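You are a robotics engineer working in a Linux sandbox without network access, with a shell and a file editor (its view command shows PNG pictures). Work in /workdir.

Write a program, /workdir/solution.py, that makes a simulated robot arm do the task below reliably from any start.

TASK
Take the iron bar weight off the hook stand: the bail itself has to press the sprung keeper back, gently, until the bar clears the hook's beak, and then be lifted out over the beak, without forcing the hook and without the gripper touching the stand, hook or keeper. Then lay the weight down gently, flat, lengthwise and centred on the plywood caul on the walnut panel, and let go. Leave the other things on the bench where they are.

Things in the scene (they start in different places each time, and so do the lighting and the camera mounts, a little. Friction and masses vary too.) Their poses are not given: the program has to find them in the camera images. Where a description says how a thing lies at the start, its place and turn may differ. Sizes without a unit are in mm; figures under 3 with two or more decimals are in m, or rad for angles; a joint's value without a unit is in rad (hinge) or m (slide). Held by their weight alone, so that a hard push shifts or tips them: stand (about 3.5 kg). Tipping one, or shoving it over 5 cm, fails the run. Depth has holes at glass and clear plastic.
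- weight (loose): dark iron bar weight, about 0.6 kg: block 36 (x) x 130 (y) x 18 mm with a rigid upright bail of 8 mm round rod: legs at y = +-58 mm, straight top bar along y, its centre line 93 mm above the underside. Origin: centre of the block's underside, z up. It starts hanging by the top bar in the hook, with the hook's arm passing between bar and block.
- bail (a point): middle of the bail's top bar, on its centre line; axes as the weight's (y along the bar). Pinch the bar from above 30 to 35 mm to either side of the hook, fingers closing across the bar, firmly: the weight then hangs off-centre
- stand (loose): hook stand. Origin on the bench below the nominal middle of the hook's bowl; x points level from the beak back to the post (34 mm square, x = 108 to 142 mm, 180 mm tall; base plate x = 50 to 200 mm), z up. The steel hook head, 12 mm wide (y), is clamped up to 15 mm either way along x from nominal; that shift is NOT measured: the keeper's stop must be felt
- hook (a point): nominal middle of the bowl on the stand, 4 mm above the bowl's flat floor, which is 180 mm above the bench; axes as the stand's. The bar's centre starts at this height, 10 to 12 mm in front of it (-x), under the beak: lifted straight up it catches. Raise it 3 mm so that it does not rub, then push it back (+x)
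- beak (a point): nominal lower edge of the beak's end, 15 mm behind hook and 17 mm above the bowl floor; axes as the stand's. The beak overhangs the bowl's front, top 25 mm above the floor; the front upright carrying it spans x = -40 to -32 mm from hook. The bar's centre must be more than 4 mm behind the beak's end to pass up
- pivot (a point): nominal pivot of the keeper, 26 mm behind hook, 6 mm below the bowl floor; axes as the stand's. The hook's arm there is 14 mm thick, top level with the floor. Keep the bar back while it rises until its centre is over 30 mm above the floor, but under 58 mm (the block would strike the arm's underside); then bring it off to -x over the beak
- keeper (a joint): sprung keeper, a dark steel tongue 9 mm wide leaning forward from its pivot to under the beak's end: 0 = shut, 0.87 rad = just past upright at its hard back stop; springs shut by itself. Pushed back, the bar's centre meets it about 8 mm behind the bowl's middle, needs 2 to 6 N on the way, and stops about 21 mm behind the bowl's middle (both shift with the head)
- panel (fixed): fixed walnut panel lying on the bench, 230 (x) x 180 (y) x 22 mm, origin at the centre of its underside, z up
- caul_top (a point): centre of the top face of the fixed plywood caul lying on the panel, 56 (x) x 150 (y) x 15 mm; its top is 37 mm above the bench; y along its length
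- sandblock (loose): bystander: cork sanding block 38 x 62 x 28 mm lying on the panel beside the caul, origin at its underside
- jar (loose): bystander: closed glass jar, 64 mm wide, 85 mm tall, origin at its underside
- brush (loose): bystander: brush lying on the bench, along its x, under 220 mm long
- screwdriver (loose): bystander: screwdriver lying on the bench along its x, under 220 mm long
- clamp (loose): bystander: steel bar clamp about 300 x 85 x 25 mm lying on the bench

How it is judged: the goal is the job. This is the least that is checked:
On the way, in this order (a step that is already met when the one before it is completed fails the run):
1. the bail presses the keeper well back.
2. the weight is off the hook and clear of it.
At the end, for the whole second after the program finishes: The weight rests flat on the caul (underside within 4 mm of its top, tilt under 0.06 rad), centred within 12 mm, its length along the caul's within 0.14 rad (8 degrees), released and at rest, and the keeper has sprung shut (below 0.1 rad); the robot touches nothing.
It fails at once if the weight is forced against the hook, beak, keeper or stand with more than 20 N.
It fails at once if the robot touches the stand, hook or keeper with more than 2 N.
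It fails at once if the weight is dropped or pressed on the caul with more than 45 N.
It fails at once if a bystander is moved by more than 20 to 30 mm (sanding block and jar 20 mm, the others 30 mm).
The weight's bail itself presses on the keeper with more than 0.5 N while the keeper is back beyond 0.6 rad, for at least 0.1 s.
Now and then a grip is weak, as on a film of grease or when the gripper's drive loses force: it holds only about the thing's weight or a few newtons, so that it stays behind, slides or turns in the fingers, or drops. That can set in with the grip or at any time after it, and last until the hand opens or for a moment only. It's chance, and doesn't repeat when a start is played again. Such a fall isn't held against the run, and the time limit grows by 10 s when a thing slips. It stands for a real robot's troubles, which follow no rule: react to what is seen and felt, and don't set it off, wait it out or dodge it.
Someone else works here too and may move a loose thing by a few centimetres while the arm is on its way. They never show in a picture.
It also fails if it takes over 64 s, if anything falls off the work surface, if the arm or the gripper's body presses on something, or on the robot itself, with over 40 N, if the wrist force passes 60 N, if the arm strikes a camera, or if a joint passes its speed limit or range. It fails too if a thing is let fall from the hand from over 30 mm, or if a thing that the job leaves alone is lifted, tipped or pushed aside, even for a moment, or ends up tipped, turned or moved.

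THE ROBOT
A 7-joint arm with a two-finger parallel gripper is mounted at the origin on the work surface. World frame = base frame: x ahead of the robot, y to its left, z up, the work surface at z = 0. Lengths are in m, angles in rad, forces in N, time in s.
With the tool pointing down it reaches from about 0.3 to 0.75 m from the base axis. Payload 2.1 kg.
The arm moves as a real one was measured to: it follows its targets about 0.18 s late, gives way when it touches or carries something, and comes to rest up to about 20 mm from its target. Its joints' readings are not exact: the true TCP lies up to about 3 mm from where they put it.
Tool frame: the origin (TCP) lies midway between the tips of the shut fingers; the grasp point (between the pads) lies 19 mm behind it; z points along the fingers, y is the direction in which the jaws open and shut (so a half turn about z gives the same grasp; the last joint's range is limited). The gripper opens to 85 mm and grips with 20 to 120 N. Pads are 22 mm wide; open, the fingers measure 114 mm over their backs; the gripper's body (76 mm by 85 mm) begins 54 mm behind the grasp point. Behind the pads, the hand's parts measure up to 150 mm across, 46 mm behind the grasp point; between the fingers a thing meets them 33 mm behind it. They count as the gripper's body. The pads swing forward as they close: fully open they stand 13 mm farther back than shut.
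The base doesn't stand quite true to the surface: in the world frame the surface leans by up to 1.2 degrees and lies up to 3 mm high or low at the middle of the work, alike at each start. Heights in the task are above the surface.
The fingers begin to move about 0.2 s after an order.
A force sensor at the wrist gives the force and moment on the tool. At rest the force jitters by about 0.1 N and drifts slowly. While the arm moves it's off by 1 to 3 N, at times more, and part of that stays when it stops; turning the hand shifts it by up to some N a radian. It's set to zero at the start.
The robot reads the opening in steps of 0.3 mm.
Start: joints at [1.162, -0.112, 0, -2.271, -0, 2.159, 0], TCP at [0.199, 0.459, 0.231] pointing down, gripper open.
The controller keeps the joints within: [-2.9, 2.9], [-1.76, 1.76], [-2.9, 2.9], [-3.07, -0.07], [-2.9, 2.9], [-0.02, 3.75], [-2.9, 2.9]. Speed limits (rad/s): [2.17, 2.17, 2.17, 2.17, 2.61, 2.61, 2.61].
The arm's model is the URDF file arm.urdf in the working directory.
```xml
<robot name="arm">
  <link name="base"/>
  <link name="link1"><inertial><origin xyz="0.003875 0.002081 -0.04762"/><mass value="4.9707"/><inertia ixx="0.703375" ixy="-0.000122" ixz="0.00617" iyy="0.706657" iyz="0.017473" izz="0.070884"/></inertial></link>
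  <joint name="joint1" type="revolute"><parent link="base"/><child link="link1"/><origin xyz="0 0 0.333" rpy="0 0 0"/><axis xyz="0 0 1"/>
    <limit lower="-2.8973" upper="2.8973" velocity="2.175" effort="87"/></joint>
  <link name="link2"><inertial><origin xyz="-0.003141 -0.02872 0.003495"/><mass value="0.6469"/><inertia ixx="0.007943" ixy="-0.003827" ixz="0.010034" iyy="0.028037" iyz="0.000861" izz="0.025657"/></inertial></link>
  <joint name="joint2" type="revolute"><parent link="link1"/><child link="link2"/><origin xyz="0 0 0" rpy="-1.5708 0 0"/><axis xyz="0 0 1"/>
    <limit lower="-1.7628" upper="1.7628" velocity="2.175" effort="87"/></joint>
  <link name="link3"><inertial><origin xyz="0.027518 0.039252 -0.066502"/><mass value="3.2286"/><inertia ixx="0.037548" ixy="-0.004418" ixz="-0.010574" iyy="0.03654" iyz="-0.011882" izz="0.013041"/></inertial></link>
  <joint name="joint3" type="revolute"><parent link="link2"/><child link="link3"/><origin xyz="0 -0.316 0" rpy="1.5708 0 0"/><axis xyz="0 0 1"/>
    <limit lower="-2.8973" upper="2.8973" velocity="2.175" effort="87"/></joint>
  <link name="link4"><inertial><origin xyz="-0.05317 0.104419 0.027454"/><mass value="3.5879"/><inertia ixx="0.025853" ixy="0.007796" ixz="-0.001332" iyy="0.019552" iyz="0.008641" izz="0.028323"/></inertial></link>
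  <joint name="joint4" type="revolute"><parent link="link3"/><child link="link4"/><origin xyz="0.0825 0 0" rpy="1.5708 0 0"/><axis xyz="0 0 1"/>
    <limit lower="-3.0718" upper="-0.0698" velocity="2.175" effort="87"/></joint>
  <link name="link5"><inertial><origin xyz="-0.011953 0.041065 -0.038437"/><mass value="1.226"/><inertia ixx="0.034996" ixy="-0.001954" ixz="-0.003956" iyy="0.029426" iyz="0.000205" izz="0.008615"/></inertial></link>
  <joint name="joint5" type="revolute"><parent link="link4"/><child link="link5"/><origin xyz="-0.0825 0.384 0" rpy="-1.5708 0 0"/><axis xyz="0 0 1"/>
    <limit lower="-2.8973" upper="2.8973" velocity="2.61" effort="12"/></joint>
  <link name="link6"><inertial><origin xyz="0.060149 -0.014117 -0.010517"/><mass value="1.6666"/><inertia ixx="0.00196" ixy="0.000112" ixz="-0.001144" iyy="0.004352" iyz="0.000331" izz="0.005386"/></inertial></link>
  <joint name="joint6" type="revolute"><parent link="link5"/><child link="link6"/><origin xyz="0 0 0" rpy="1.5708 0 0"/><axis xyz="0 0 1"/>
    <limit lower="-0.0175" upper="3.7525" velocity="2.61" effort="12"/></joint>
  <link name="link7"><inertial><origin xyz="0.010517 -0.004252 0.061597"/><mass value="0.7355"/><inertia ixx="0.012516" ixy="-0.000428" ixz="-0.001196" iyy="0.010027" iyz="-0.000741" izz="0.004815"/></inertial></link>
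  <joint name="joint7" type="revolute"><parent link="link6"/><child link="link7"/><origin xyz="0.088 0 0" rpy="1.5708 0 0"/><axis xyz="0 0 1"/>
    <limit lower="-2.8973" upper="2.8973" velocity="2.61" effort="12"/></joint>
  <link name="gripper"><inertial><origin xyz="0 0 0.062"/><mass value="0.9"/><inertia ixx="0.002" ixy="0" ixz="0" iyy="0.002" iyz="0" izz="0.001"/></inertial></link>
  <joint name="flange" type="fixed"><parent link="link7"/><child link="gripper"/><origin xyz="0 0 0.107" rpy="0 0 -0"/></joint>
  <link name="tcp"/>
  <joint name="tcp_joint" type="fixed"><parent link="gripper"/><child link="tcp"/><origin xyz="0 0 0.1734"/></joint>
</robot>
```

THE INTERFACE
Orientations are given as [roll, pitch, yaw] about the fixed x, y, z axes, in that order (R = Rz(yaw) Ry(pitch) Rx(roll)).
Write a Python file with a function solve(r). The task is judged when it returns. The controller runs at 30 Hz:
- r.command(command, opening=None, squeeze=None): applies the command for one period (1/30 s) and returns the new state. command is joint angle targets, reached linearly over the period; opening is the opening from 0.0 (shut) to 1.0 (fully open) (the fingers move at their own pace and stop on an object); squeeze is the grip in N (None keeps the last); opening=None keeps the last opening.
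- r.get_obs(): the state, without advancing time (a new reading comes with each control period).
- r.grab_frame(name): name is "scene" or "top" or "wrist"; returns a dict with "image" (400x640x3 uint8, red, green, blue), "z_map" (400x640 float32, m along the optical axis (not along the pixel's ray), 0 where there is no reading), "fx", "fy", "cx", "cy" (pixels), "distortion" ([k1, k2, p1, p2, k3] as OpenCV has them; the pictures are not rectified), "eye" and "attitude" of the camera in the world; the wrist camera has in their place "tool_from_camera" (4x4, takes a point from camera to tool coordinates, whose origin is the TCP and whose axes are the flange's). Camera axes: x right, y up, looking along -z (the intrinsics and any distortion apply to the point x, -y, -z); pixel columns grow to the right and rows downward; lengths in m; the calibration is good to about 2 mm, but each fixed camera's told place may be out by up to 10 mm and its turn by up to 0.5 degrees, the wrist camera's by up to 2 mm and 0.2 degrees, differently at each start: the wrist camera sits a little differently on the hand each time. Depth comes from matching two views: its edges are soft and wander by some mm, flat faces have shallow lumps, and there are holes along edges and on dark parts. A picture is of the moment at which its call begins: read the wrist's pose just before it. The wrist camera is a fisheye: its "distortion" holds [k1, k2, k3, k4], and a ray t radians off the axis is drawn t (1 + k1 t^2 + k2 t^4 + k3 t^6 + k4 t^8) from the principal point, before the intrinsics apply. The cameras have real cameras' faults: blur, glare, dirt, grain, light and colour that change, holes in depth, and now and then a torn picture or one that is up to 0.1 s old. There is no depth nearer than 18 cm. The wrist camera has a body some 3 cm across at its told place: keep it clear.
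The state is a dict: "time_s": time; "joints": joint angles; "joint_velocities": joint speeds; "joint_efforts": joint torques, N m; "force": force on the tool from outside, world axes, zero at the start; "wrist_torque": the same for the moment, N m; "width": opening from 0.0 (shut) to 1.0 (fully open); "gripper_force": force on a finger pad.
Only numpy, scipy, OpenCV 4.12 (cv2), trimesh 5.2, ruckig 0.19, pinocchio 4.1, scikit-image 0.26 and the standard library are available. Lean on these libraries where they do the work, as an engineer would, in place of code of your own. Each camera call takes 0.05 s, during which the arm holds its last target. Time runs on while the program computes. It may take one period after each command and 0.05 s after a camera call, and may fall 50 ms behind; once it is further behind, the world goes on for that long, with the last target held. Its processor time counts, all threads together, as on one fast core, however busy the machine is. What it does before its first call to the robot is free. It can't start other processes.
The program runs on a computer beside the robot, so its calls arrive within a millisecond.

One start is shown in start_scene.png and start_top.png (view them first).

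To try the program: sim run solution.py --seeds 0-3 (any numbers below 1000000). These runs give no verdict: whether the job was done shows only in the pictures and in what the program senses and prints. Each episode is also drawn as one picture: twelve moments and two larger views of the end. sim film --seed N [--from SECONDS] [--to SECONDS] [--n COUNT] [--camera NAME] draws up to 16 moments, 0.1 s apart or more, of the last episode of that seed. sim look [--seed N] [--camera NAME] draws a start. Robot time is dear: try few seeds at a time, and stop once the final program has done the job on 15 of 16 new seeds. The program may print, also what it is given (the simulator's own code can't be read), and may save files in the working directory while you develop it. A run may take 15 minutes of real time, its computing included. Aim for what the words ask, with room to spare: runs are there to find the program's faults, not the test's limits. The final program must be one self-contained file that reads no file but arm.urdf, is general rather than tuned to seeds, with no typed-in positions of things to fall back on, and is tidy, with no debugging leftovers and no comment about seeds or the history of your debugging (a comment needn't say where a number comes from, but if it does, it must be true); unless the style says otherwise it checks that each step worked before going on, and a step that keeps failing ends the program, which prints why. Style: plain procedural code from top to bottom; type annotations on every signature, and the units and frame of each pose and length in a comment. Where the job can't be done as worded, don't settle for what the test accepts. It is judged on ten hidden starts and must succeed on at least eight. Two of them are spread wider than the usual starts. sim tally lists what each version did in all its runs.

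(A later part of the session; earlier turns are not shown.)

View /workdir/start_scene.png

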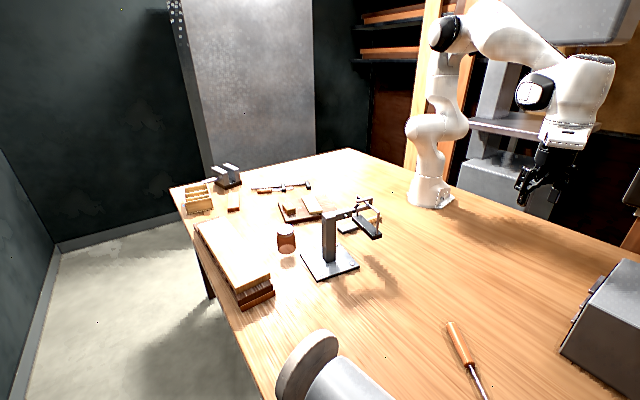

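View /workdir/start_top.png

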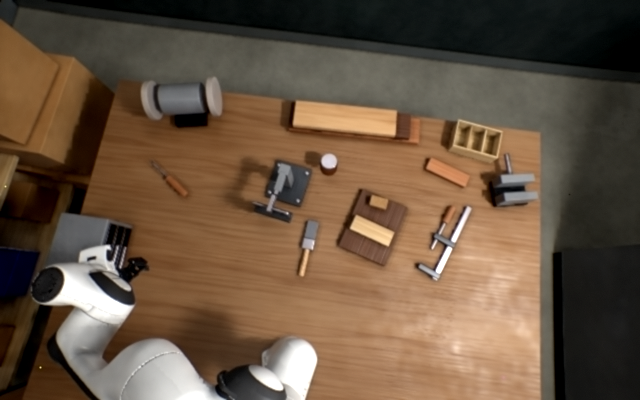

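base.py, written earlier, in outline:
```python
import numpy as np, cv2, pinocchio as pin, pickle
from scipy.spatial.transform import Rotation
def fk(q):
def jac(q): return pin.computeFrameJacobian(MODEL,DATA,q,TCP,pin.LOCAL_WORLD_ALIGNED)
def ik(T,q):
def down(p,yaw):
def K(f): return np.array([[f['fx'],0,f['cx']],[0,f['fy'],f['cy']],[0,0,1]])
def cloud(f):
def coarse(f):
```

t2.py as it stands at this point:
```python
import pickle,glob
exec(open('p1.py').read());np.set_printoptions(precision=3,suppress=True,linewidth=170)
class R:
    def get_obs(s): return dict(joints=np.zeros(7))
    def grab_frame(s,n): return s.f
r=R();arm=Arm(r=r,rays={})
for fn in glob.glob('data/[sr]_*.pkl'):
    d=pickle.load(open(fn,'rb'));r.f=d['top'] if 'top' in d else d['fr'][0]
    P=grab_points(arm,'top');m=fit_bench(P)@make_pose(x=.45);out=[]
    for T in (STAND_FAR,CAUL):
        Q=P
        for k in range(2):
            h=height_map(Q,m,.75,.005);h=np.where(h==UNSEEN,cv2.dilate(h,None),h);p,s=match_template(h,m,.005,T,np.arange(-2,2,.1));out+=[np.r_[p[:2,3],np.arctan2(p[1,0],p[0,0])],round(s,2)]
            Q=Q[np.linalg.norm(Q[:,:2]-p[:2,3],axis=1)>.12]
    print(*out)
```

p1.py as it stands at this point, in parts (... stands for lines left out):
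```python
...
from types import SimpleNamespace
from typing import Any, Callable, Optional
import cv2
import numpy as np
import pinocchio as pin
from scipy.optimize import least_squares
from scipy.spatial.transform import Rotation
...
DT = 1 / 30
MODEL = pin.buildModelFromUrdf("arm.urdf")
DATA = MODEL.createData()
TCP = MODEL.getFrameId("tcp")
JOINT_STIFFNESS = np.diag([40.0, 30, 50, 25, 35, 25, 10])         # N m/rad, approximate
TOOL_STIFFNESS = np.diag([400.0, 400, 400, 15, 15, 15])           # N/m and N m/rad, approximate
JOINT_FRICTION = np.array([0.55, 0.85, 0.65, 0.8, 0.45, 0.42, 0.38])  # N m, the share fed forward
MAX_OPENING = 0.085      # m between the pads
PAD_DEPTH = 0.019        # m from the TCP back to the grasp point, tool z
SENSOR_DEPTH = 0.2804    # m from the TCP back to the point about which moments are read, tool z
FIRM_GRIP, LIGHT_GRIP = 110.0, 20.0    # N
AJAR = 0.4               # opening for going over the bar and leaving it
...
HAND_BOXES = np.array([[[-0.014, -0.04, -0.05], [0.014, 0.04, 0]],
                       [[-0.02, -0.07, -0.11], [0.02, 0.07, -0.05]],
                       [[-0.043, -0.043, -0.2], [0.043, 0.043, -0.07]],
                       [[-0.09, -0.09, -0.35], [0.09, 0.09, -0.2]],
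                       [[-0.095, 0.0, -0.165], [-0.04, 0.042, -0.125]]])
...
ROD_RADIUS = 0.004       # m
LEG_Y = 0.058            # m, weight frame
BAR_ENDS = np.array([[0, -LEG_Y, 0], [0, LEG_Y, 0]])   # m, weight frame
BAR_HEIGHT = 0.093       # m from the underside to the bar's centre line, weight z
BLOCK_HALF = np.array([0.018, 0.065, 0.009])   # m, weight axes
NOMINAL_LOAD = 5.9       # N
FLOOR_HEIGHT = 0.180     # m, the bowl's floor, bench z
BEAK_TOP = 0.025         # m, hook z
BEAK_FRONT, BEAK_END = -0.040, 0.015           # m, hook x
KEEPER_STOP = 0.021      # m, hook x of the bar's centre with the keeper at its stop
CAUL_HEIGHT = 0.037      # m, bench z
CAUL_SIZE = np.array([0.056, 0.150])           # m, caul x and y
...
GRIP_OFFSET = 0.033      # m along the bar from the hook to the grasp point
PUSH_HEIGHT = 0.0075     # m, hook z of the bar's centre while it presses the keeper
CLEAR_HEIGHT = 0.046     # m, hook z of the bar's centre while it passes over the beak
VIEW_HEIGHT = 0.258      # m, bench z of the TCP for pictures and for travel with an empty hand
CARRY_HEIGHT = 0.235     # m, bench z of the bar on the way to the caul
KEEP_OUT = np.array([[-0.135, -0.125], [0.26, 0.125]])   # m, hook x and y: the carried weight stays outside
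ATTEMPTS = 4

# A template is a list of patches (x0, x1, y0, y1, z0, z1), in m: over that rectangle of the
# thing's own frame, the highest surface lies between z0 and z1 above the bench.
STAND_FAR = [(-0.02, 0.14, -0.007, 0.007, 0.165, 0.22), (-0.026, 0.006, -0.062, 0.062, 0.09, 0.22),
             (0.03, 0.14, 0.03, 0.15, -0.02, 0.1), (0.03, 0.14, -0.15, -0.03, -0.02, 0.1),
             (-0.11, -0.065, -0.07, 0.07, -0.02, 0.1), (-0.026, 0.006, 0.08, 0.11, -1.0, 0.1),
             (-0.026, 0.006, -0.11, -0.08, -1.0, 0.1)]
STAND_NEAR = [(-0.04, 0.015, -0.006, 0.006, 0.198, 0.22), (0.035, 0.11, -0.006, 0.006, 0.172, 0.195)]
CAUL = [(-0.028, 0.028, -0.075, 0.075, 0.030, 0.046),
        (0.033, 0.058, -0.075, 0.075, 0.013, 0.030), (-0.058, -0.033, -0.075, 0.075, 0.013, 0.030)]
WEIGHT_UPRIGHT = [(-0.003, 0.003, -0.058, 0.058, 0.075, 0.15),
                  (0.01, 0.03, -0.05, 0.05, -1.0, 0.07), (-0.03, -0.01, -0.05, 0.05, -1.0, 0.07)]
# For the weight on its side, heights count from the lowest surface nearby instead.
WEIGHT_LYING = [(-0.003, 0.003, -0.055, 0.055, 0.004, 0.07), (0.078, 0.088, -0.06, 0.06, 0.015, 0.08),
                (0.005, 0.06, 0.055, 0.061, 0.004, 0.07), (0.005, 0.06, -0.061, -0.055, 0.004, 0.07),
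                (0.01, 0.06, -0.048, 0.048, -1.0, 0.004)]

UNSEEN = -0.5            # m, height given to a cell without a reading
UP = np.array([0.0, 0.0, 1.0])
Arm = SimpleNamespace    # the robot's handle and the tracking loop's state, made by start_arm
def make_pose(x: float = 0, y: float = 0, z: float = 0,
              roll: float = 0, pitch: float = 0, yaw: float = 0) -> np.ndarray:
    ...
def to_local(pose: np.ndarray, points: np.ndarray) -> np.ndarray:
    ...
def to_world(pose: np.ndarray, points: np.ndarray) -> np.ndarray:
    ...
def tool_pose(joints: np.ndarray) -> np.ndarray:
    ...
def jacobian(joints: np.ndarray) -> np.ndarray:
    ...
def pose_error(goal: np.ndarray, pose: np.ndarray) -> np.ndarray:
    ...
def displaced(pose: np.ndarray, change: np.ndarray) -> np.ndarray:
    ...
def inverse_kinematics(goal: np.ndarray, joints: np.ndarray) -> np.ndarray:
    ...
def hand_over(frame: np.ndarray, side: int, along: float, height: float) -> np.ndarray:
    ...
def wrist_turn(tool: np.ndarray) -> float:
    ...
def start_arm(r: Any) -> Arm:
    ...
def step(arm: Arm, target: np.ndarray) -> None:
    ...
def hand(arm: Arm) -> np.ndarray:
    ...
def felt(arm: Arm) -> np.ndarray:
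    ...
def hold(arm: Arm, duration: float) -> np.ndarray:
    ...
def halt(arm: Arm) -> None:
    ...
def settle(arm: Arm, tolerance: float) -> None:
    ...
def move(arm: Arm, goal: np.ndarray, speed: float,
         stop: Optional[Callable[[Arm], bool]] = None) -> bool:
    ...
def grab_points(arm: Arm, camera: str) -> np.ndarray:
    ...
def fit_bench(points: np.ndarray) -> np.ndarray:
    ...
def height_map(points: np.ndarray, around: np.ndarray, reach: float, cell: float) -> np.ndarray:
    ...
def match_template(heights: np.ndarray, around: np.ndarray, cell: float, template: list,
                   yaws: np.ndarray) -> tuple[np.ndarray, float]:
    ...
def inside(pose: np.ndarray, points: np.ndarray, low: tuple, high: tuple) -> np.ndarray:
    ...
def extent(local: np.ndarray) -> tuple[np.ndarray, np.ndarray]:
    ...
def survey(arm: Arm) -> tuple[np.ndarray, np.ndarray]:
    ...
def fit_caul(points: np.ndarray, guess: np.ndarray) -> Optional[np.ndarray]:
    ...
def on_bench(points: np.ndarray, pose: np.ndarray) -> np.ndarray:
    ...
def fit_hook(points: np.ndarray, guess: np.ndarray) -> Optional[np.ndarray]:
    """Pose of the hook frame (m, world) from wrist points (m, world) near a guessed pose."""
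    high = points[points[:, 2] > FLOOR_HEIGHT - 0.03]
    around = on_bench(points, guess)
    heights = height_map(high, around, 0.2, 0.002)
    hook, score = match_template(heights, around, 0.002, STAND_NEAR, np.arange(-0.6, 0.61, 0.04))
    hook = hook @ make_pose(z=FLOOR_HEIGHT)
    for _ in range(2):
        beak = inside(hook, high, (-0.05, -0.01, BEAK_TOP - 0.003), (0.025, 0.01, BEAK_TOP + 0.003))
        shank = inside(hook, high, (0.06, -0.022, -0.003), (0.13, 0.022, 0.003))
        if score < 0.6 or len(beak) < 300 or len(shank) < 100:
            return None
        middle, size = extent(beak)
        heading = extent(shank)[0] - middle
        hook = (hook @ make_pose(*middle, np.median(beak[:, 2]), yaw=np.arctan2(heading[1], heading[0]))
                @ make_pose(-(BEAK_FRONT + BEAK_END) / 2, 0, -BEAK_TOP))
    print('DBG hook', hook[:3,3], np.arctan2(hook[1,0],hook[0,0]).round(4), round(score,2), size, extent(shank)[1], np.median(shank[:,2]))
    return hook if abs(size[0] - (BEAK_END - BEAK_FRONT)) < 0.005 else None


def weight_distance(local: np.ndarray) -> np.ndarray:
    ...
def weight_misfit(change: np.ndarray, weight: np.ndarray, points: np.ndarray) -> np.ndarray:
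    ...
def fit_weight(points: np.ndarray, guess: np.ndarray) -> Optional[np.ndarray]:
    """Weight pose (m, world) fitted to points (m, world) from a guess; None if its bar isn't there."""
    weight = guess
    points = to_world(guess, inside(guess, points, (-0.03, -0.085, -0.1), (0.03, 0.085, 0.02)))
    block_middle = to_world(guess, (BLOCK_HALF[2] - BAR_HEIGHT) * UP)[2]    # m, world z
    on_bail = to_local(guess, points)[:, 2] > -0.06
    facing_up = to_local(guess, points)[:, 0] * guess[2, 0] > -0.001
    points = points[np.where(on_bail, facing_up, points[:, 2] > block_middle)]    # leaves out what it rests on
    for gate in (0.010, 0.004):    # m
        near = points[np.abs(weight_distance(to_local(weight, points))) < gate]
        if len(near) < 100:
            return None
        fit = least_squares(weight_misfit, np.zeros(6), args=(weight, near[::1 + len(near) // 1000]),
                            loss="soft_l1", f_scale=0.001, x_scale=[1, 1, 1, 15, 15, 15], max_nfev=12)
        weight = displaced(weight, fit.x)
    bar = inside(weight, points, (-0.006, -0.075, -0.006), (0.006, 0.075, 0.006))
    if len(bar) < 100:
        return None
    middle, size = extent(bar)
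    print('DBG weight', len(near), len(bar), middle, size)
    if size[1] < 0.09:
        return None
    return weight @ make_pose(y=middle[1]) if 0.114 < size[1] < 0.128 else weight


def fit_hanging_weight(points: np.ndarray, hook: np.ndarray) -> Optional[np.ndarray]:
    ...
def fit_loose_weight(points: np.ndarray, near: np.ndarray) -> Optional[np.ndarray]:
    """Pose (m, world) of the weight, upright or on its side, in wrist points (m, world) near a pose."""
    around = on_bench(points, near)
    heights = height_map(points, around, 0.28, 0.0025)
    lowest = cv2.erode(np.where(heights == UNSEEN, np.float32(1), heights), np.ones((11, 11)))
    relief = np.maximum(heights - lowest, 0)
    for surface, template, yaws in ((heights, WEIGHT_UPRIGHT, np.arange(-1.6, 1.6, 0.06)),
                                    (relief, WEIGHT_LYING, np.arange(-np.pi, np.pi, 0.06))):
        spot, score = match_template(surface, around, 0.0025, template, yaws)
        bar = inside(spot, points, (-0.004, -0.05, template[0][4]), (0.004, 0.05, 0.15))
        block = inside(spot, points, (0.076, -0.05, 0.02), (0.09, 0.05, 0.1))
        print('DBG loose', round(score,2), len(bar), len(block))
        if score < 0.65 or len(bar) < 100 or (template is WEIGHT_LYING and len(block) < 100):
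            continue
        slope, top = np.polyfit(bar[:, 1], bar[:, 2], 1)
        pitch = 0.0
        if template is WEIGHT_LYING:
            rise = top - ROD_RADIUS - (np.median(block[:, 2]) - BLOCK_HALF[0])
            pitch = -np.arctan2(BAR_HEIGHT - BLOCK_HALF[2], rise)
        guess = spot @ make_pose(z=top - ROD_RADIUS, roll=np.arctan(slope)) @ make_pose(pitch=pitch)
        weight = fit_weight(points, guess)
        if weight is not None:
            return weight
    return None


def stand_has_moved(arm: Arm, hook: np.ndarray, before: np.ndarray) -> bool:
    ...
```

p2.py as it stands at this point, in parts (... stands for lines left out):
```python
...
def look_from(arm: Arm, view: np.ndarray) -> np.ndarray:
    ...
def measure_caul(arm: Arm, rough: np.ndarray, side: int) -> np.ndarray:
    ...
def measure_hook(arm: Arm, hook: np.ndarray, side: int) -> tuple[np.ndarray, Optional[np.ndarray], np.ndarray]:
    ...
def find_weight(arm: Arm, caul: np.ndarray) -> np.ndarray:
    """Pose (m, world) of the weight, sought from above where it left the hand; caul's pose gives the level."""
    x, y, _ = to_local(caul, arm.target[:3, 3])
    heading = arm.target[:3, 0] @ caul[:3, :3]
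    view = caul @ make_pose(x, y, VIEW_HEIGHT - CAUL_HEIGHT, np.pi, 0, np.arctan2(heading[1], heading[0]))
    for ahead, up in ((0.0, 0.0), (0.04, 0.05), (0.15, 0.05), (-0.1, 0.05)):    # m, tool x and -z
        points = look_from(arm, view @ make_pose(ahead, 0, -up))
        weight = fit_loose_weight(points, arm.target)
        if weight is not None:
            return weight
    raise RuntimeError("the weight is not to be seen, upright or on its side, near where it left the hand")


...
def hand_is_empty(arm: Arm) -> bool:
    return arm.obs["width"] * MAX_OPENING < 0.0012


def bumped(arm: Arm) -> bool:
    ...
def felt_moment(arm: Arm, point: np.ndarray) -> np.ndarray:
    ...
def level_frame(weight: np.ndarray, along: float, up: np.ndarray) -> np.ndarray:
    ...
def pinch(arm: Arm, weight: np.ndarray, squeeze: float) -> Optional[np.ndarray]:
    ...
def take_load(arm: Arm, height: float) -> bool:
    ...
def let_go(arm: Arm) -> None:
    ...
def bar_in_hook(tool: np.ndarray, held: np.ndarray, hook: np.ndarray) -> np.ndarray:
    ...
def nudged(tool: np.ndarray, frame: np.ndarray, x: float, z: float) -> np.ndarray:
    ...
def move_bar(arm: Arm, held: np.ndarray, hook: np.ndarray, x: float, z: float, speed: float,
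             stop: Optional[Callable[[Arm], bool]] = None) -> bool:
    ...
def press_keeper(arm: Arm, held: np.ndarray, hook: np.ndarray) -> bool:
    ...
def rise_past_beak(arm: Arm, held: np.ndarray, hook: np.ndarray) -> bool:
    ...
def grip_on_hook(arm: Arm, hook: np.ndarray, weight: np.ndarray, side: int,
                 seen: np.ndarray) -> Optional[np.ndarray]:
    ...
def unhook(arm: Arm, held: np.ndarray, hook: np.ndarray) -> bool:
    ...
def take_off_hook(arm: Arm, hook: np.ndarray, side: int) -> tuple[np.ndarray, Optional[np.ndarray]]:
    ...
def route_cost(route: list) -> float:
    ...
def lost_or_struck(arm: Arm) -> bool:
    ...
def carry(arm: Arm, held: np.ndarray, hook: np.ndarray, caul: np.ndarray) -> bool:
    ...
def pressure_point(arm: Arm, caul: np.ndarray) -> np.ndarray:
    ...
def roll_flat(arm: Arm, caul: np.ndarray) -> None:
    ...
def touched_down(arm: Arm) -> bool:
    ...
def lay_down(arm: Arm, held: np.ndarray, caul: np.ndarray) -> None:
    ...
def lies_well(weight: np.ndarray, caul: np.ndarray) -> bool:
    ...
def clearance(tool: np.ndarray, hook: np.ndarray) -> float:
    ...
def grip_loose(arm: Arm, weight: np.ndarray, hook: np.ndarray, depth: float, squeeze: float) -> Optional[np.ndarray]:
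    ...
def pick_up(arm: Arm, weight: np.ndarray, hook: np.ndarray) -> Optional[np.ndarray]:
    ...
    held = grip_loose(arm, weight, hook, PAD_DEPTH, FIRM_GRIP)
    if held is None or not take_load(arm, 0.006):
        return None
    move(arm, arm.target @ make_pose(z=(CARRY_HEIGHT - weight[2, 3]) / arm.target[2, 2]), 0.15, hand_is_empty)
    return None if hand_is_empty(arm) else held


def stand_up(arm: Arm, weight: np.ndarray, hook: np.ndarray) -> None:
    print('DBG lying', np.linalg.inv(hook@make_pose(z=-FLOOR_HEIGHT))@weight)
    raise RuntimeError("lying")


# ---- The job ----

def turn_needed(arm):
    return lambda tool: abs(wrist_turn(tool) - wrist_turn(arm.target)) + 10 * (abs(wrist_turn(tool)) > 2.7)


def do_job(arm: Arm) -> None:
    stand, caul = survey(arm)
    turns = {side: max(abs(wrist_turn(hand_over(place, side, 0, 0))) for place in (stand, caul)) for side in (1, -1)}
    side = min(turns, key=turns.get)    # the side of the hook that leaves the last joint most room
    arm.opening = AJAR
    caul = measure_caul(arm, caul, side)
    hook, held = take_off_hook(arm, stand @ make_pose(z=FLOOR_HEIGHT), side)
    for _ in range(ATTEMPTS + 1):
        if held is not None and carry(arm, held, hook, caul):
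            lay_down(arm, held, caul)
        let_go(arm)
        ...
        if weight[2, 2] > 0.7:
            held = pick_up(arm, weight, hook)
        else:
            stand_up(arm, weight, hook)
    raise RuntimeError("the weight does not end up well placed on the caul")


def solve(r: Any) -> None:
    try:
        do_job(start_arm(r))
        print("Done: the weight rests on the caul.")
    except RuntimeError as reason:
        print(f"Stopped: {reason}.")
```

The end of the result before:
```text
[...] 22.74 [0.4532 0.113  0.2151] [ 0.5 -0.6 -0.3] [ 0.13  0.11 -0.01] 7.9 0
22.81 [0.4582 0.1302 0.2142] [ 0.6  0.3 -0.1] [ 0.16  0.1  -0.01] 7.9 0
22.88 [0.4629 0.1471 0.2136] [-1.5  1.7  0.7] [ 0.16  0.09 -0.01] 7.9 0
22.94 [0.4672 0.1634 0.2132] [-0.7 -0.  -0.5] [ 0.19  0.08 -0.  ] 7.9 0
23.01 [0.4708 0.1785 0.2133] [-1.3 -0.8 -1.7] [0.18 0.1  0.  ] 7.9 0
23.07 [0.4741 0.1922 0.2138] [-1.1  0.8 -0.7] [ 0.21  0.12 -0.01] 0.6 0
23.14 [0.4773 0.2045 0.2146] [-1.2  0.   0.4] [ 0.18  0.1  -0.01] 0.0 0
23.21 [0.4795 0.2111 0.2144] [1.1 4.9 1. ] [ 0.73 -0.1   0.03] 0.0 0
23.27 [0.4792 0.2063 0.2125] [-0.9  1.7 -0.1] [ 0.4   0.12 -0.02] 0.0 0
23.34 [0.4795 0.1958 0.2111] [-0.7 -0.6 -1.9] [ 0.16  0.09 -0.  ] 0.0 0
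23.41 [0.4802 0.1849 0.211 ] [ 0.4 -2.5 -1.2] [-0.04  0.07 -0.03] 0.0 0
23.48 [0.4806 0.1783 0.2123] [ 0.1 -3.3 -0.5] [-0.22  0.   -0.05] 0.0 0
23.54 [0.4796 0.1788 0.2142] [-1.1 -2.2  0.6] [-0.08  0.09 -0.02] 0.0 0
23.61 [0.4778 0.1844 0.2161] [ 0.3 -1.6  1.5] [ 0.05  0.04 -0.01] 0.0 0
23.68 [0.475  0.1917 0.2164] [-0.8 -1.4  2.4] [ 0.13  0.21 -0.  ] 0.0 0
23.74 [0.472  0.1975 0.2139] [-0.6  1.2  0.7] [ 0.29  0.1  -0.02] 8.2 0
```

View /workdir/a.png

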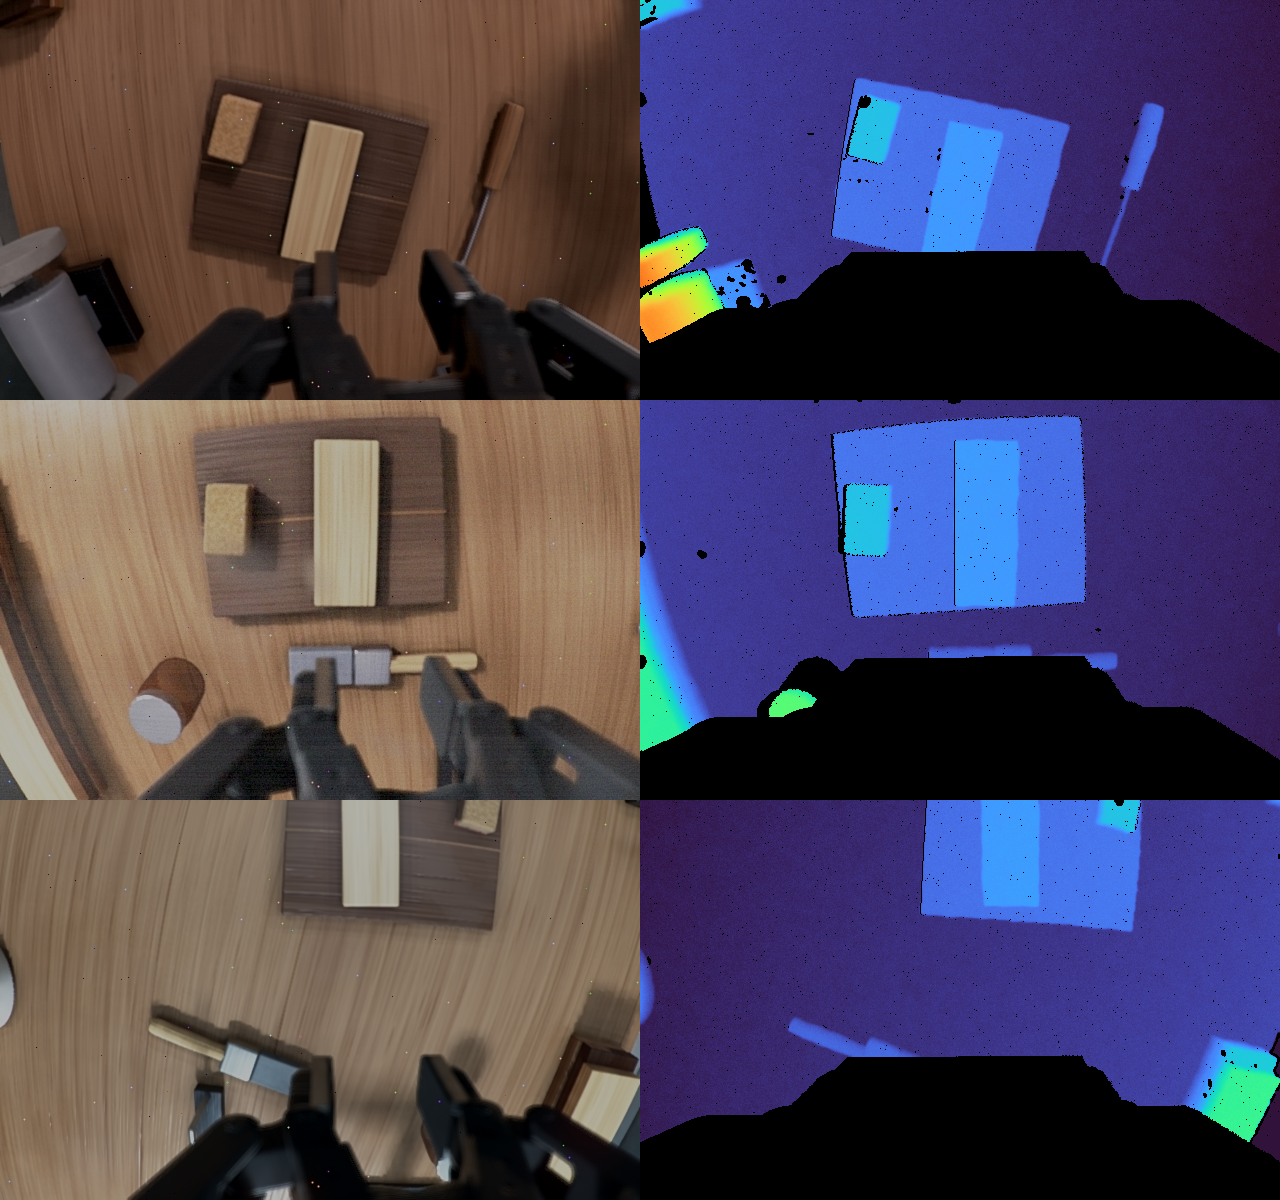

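```bash
cd /workdir; python3 -c "
from base import *
cv2.imwrite('a.png',np.hstack([cv2.resize(cv2.imread(f'pics/film_16_{t}.png')[750:1100,760:1060],None,fx=2,fy=2) for t in (5,6,7)]))
cv2.imwrite('b.png',np.hstack([cv2.resize(cv2.imread(f'pics/film_16_{t}.png')[500:650,960:1160],None,fx=3,fy=3) for t in (5,6,7)]))
cv2.imwrite('a.png',np.vstack([cv2.imread('a.png'),cv2.imread('b.png')]))
for t in (99789,53223,37956):
  T=np.array([0]+[o['time_s'] for q,o in pickle.load(open(f'data/r_{t}.pkl','rb'))['log']]);i=np.where(np.diff(T)>.1)[0];print(T[i],np.diff(T)[i])
f=pickle.load(open(f'data/r_{t}.pkl','rb'))['fr'][0];P=cloud(f)
h=cv2.applyColorMap(np.clip((P[...,2]+.02)/.25*255,0,255).astype('uint8'),cv2.COLORMAP_TURBO);h[f['z_map']==0]=0;h[np.hypot(P[...,0]-.335,P[...,1]-.685)<.01]=255
cv2.imwrite('b.png',np.hstack([f['image'][...,::-1],h]))
"
```

View /workdir/a.png

View /workdir/b.png

```text
[ 0.      5.2167  8.2833 27.0417 29.8   ] [2.4833 0.2    0.2084 0.525  0.2333]
[0.     4.1083 6.825  7.8333] [0.675  0.25   0.2083 0.1417]
[ 0.      4.6417  7.5167  8.5917 25.575 ] [1.875  0.2083 0.175  0.15   0.3333]
```

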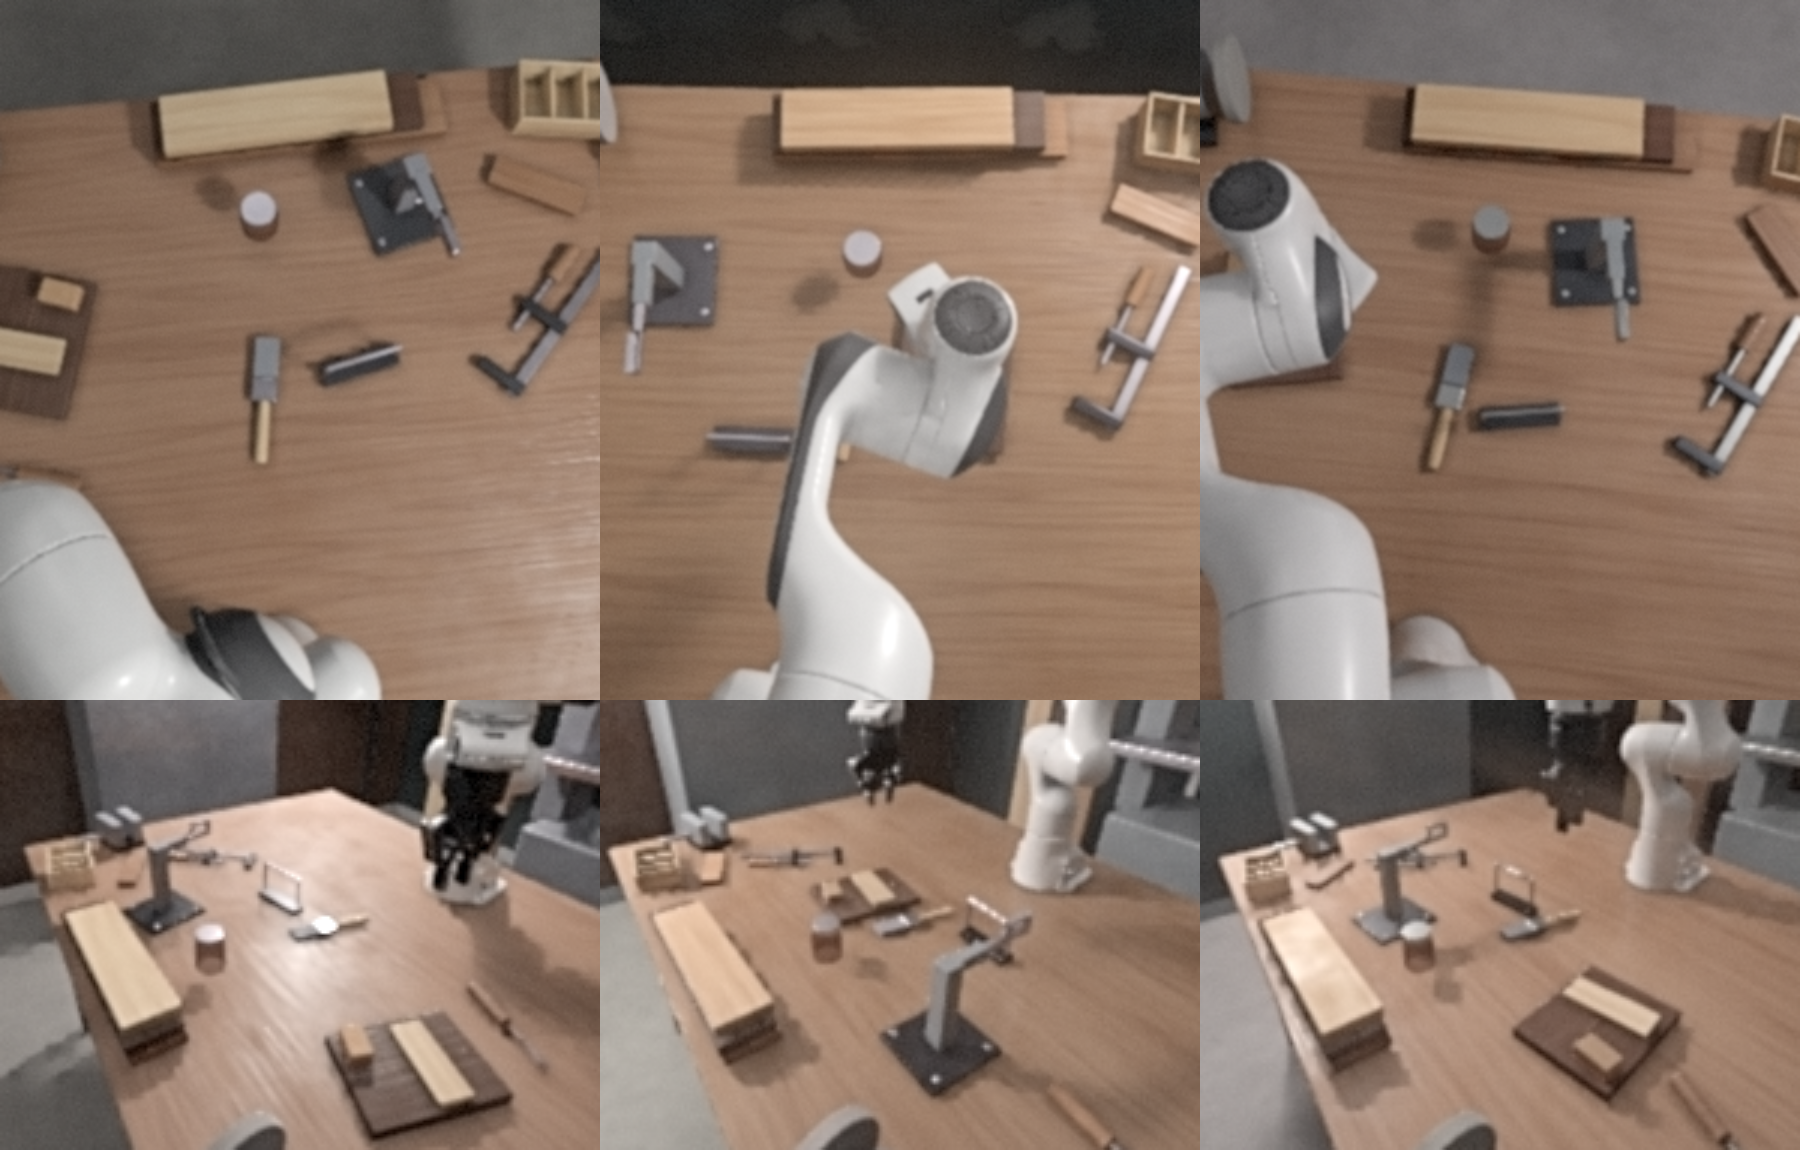

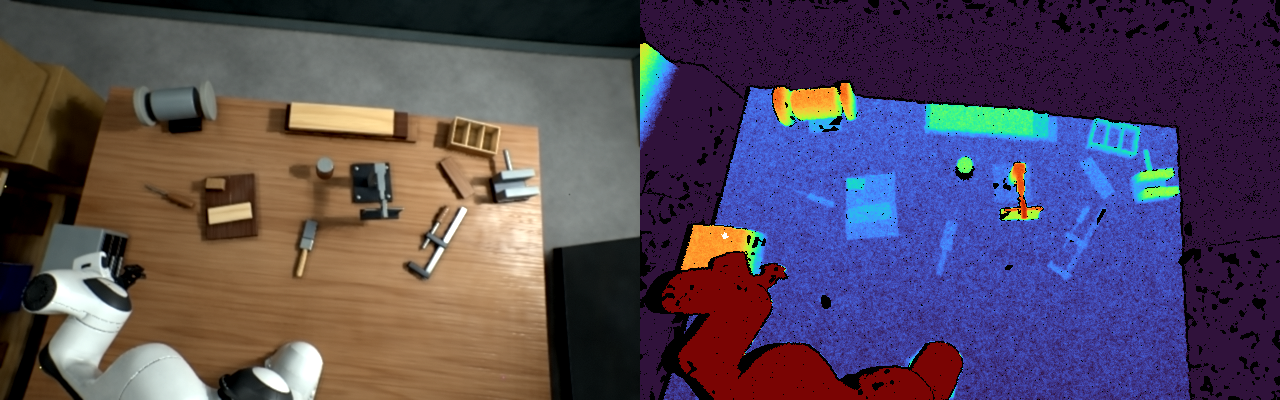

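```bash
cd /workdir; python3 - <<'E'
s=open('p1.py').read()
a=s.index("STAND_FAR =");b=s.index("STAND_NEAR")
s=s[:a]+'''STAND_FAR = [(-0.02, 0.14, -0.007, 0.007, 0.165, 0.22), (-0.026, 0.006, -0.062, 0.062, 0.09, 0.22),
             (0.025, 0.09, 0.02, 0.045, -1.0, 0.1), (0.025, 0.09, -0.045, -0.02, -1.0, 0.1),
             (-0.11, -0.065, -0.07, 0.07, -0.02, 0.1)]
'''+s[b:]
s=s.replace("""    lowest = cv2.erode(np.where(heights == UNSEEN, np.float32(1), heights), np.ones((11, 11)))
    relief = np.maximum(heights - lowest, 0)
""","""    seen, window = heights != UNSEEN, np.ones((13, 13))
    lowest = cv2.erode(np.where(seen, heights, np.float32(1)), window)
    relief = seen * cv2.morphologyEx(np.where(seen, heights, lowest), cv2.MORPH_TOPHAT, window)
""").replace("heights count from the lowest surface nearby instead","heights count from whatever it lies on")
s=s.replace("if score < 0.65 or len(bar)","if score < 0.7 or len(bar)").replace("(-0.003, 0.003, -0.058, 0.058, 0.075, 0.15),\n                  (0.01, 0.03, -0.05, 0.05, -1.0, 0.07), (-0.03, -0.01, -0.05, 0.05, -1.0, 0.07)]",
"(-0.003, 0.003, 0.035, 0.06, 0.075, 0.15), (-0.003, 0.003, -0.06, -0.035, 0.075, 0.15),\n                  (0.009, 0.02, -0.05, 0.05, -1.0, 0.07), (-0.02, -0.009, -0.05, 0.05, -1.0, 0.07)]")
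s=s.replace("    if size[1] < 0.09:\n","    if not 0.09 < size[1] < 0.132:\n").replace("if 0.114 < size[1] < 0.128 else weight","if size[1] > 0.114 else weight    # both ends in view")
open('p1.py','w').write(s)
s=open('p2.py').read()
s=s.replace('''    return arm.obs["width"] * MAX_OPENING < 0.0012''','''    return arm.obs["width"] * MAX_OPENING < 0.0012 or arm.obs["gripper_force"] < 0.05''')
s=s.replace("def solve(r: Any) -> None:\n","def solve(r: Any) -> None:\n    cv2.setNumThreads(1)\n")
s=s.replace("((0.0, 0.0), (0.04, 0.05), (0.15, 0.05), (-0.1, 0.05))","((0.02, 0.0), (0.06, 0.05), (0.18, 0.05), (-0.12, 0.05))")
a=s.index("def stand_up");b=s.index("# ---- The job")
s=s[:a]+'''def stand_up(arm: Arm, weight: np.ndarray, hook: np.ndarray) -> None:
    """Right a weight on its side (poses: m, world): swing the lightly held bar up round the block's edge."""
    print("The weight lies on its side.")
    lower_face = -np.sign(weight[2, 0])    # along weight x
    edge = to_world(weight, np.array([lower_face * BLOCK_HALF[0], 0, -BAR_HEIGHT]))    # m, world
    headroom = to_local(hook, weight[:3, 3])[2] + FLOOR_HEIGHT    # m, bench z of the bar
    print('DBG lying', headroom, weight[2,:3])
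    if grip_loose(arm, weight, hook, min(headroom - 0.002, PAD_DEPTH), LIGHT_GRIP) is None:
        return
    start, spoke = arm.target, weight[:3, 3] - edge
    swing = -lower_face * np.arccos(weight[2, 2]) * weight[:3, 1]    # rad, world axes
    for share in np.linspace(0, 1, round(2 / DT)):
        step(arm, make_pose(*pin.exp3(share * swing) @ spoke - spoke) @ start)
    hold(arm, 0.3)


'''+s[b:]
open('p2.py','w').write(s)
E
OMP_NUM_THREADS=1 python3 t2.py
(cat p1.py p2.py inj.py harness.py; echo "_EV=[('DBG route',1.6,.25,.094)]") > dev.py; sim run dev.py --seeds 8-9 | grep -vE 'DBG (weight|hook|caul|chan)'
cat > inj2.py <<'E'

_carry=carry;_n=[0]
def carry(arm,held,hook,caul):
    _n[0]+=1
    if _n[0]>1: return _carry(arm,held,hook,caul)
    w=arm.target@held
    move(arm,make_pose(z=-.12)@w@make_pose(pitch=-.95)@np.linalg.inv(held),.06) if 0 else None
    s=np.sign(to_local(hook,caul[:3,3])[1])
    w=w@make_pose(y=-s*.16);move(arm,w@np.linalg.inv(held),.2)
    g=make_pose(z=-.14)@w@make_pose(pitch=1.1)@np.linalg.inv(held)
    move(arm,g,.06);let_go(arm);move(arm,w@np.linalg.inv(held),.08);return False
E
cat p1.py p2.py inj2.py harness.py > dev.py; sim run dev.py --seeds 0 | grep -vE 'DBG (hook|caul|chan)'
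```

```text
[ 0.574  0.317 -0.3  ] 0.94 [0.86 0.41 0.  ] 0.68 [ 0.487 -0.28  -0.1  ] 0.95 [ 0.72   0.288 -0.6  ] 0.27
[ 0.59 -0.27  0.  ] 0.95 [0.867 0.399 0.1  ] 0.67 [ 0.403  0.27  -0.2  ] 0.95 [ 0.876 -0.642  1.   ] 0.27
[ 0.574  0.317 -0.3  ] 0.94 [ 0.868  0.41  -0.1  ] 0.65 [ 0.492 -0.281 -0.1  ] 0.91 [ 0.847 -0.666  0.9  ] 0.26
[0.448 0.266 0.1  ] 0.97 [0.88 0.41 0.  ] 0.68 [ 0.478 -0.128  0.1  ] 0.94 [ 0.781 -0.528  1.3  ] 0.26
[ 0.529 -0.233  0.1  ] 0.94 [0.833 0.629 0.2  ] 0.64 [0.481 0.277 0.2  ] 0.91 [ 0.918 -0.594  0.8  ] 0.29
[ 0.593 -0.272  0.1  ] 0.95 [0.87 0.4  0.  ] 0.66 [ 0.402  0.271 -0.1  ] 0.93 [ 0.718 -0.282  1.6  ] 0.32
[ 0.478  0.166 -0.7  ] 0.93 [0.849 0.63  0.6  ] 0.7 [ 0.569 -0.218 -0.2  ] 0.94 [ 0.917 -0.617  0.4  ] 0.33
[ 0.56  -0.145  0.1  ] 0.98 [0.86  0.425 0.   ] 0.68 [ 0.566  0.209 -0.1  ] 0.91 [ 0.877 -0.555 -0.1  ] 0.32
[0.47 0.28 0.  ] 0.95 [ 0.217  0.726 -1.7  ] 0.68 [ 0.425 -0.173 -0.2  ] 0.92 [ 0.893 -0.675  0.2  ] 0.32
[ 0.482  0.162 -0.7  ] 0.95 [0.88 0.41 0.  ] 0.69 [ 0.57  -0.213 -0.2  ] 0.91 [ 0.805 -0.563 -0.1  ] 0.29
[ 0.583 -0.305  0.2  ] 0.97 [ 0.242  0.728 -1.7  ] 0.69 [ 0.518  0.372 -0.3  ] 0.93 [ 0.853 -0.602  0.7  ] 0.3
[ 0.555 -0.145  0.1  ] 0.95 [0.865 0.43  0.   ] 0.68 [ 0.566  0.204 -0.1  ] 0.9 [ 0.679 -0.138  1.6  ] 0.38
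[ 0.583 -0.305  0.2  ] 0.9 [0.843 0.62  0.6  ] 0.71 [ 0.518  0.372 -0.3  ] 0.91 [ 0.867 -0.323  1.9  ] 0.28
seed 8: ran (47.24 s, 1.46 s of it while the program computed)
  peaks (forces smoothed over 0.04 s; joint_speed as a share of its limit): {'wrist_N': 9.84, 'joint_speed': 0.56}
  printed:
    0.00 tag 18003
    0.00 DBG survey [0.5086 0.2169 0.0028] 0.9499643632104893 [ 0.545  -0.235   0.0018] 0.9290603809752553
    7.89 DBG bar [-0.0105 -0.0016  0.0037] [ 0.009  -0.0075 -0.0227]
    10.88 DBG pinch 4.2 107.7 [-0.4092 -0.1046  2.2102] [-0.0001 -0.0003 -0.0008 -0.0006  0.0004 -0.0007]
    11.97 DBG load 5.72 [-0.0082  0.1302  0.0127] [0.0005 0.     0.0013]
    15.14 DBG stop True [0.0224 0.     0.0069] 6.62 5.32
    16.98 DBG rise 0.0229 0.0259 [-0.622  -0.2944] [7.2493 2.6467]
    18.91 DBG route [array([-0.135 , -0.0019]), array([-0.135, -0.125]), array([-0.004 , -0.4554])]
    21.24 The weight dropped on the way to the caul.
    23.77 DBG loose 0.0 0 205
    23.77 DBG loose 0.98 728 1795
    23.77 The weight is -199.2, 158.0, -103.5 mm from its place, skewed by 0.336 and sloping by 0.128 rad.
    23.77 The weight lies on its side.
    23.77 DBG lying 0.024407867492030888 [ 0.9914  0.1283 -0.0266]
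    28.27 DBG pinch 7.0 21.1 [ 0.7819 -0.1616 -0.4005] [-0.0012  0.0003  0.0001  0.0008  0.0026 -0.0003]
    33.27 DBG loose 1.0 1084 971
    33.27 The weight is -103.5, 115.0, -35.5 mm from its place, skewed by 0.346 and sloping by -0.001 rad.
    36.62 DBG pinch 4.2 107.7 [-1.4341  0.635   1.244 ] [-0.0006  0.0001 -0.0008  0.0007  0.0014  0.0003]
    37.69 DBG load 6.99 [ 0.0451  0.0479 -0.0066] [-0.0002 -0.     -0.0007]
    38.96 DBG route [array([-0.092 , -0.3284]), array([-0.004 , -0.4554])]
    43.26 DBG touch [ 0.0003 -0.0002  0.0004 -0.0001 -0.0005  0.0003] [-1.2254  0.6638  3.0587]
    43.46 DBG down [-1.3665  0.6564  5.0618]
    45.79 DBG loose 1.0 1436 2067
    45.79 The weight is -0.7, 0.1, 0.1 mm from its place, skewed by 0.005 and sloping by 0.001 rad.
    45.79 Done: the weight rests on the caul.
    45.79 end
seed 9: ran (38.69 s, 0.92 s of it while the program computed)
  peaks (forces smoothed over 0.04 s; joint_speed as a share of its limit): {'wrist_N': 9.34, 'joint_speed': 0.53}
  printed:
    0.00 tag 27597
    0.00 DBG survey [ 0.5817 -0.2308 -0.0043] 0.9613270319866516 [ 0.6234  0.2682 -0.003 ] 0.9018004335823072
    7.54 DBG bar [-0.0087 -0.0025  0.0039] [ 0.016  -0.0064  0.0155]
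    10.89 DBG pinch 4.2 107.7 [-0.7017 -0.288   1.9975] [-0.0001  0.0001 -0.0002 -0.0001 -0.      0.0001]
    12.09 DBG load 6.49 [0.0396 0.1294 0.0093] [-0.0001 -0.      0.0005]
    14.89 DBG stop True [0.0215 0.     0.0077] 6.21 4.89
    16.69 DBG rise 0.0218 0.0245 [-0.6057 -1.5929] [6.3466 1.6018]
    18.59 DBG route [array([-0.135 , -0.0025]), array([-0.135,  0.125]), array([-0.0362,  0.5009])]
    20.89 The weight dropped on the way to the caul.
    23.02 DBG loose 0.99 1071 0
    23.02 The weight is -146.7, -176.0, -36.8 mm from its place, skewed by 0.231 and sloping by -0.002 rad.
    26.95 DBG pinch 4.2 107.9 [-1.5209 -0.036   2.0724] [-0.0007 -0.0001 -0.0005 -0.0007  0.0018 -0.0002]
    28.02 DBG load 6.62 [0.0593 0.0212 0.0079] [ 0.0003  0.0001 -0.0001]
    29.28 DBG route [array([-0.0913,  0.2783]), array([-0.0362,  0.5009])]
    34.18 DBG touch [ 0.0003  0.0001  0.0003  0.0003 -0.0009  0.0002] [-1.3706 -0.2335  3.3088]
    34.38 DBG down [-1.4633 -0.6257  6.0998]
    37.28 DBG loose 1.0 1474 1578
    37.28 The weight is 1.0, 1.0, 0.0 mm from its place, skewed by 0.001 and sloping by -0.001 rad.
    37.28 Done: the weight rests on the caul.
    37.28 end
seed 8 drawn, picture: /workdir/pics/film_18_8.png
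seed 9 drawn, picture: /workdir/pics/film_18_9.png
2 run
seed 0: ran (45.06 s, 0.46 s of it while the program computed)
  peaks (forces smoothed over 0.04 s; joint_speed as a share of its limit): {'wrist_N': 8.76, 'joint_speed': 0.6}
  printed:
    0.00 tag 4865
    0.00 DBG survey [0.4484 0.2662 0.001 ] 0.961706237380272 [ 0.4774 -0.1229 -0.0005] 0.9474212551010713
    6.13 DBG weight 3451 2137 [ 0.0004 -0.0012] [0.0077 0.1201]
    7.42 DBG weight 2909 2288 [ 0.0003 -0.0006] [0.0073 0.1211]
    7.42 DBG bar [-0.0238 -0.0031  0.0038] [ 0.0175  0.0052 -0.0242]
    10.33 DBG pinch 4.2 107.7 [-0.9585  0.0884  2.1646] [-0.0003 -0.0003 -0.0006 -0.0007  0.0007 -0.0006]
    11.43 DBG load 6.11 [-0.0272  0.1773 -0.0003] [0.0003 0.0002 0.001 ]
    15.17 DBG stop True [0.0216 0.     0.0073] 6.23 5.02
    17.00 DBG rise 0.0222 0.0251 [-0.6542 -1.9892] [6.4212 1.0577]
    27.77 DBG loose 0.99 1116 0
    27.77 DBG weight 5178 1377 [ 0.0005 -0.    ] [0.0082 0.1194]
    27.77 The weight is -149.5, 566.5, -33.7 mm from its place, skewed by 0.172 and sloping by 0.005 rad.
    31.48 DBG pinch 4.2 107.8 [-1.0971  0.1016  1.4401] [-0.0005 -0.0009 -0.0011 -0.0025  0.0011 -0.0003]
    32.51 DBG load 6.22 [ 0.0216 -0.0628 -0.0086] [-0.0002 -0.0002 -0.0007]
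    33.77 DBG route [array([-0.2006,  0.1655]), array([-0.135, -0.125]), array([-0.0323, -0.3949])]
    40.38 DBG touch [ 0.0001 -0.     -0.0008 -0.0001 -0.0002  0.0004] [-1.9404  0.609   5.0775]
    40.58 DBG down [-1.0265  0.5075  4.5516]
    43.61 DBG loose 1.0 1424 1818
    43.61 DBG weight 3358 1758 [ 0.0003 -0.001 ] [0.0071 0.1192]
    43.61 The weight is -1.1, -1.6, -0.0 mm from its place, skewed by -0.001 and sloping by -0.000 rad.
    43.61 Done: the weight rests on the caul.
    43.61 end
seed 0 drawn, picture: /workdir/pics/film_19_0.png
1 run
```

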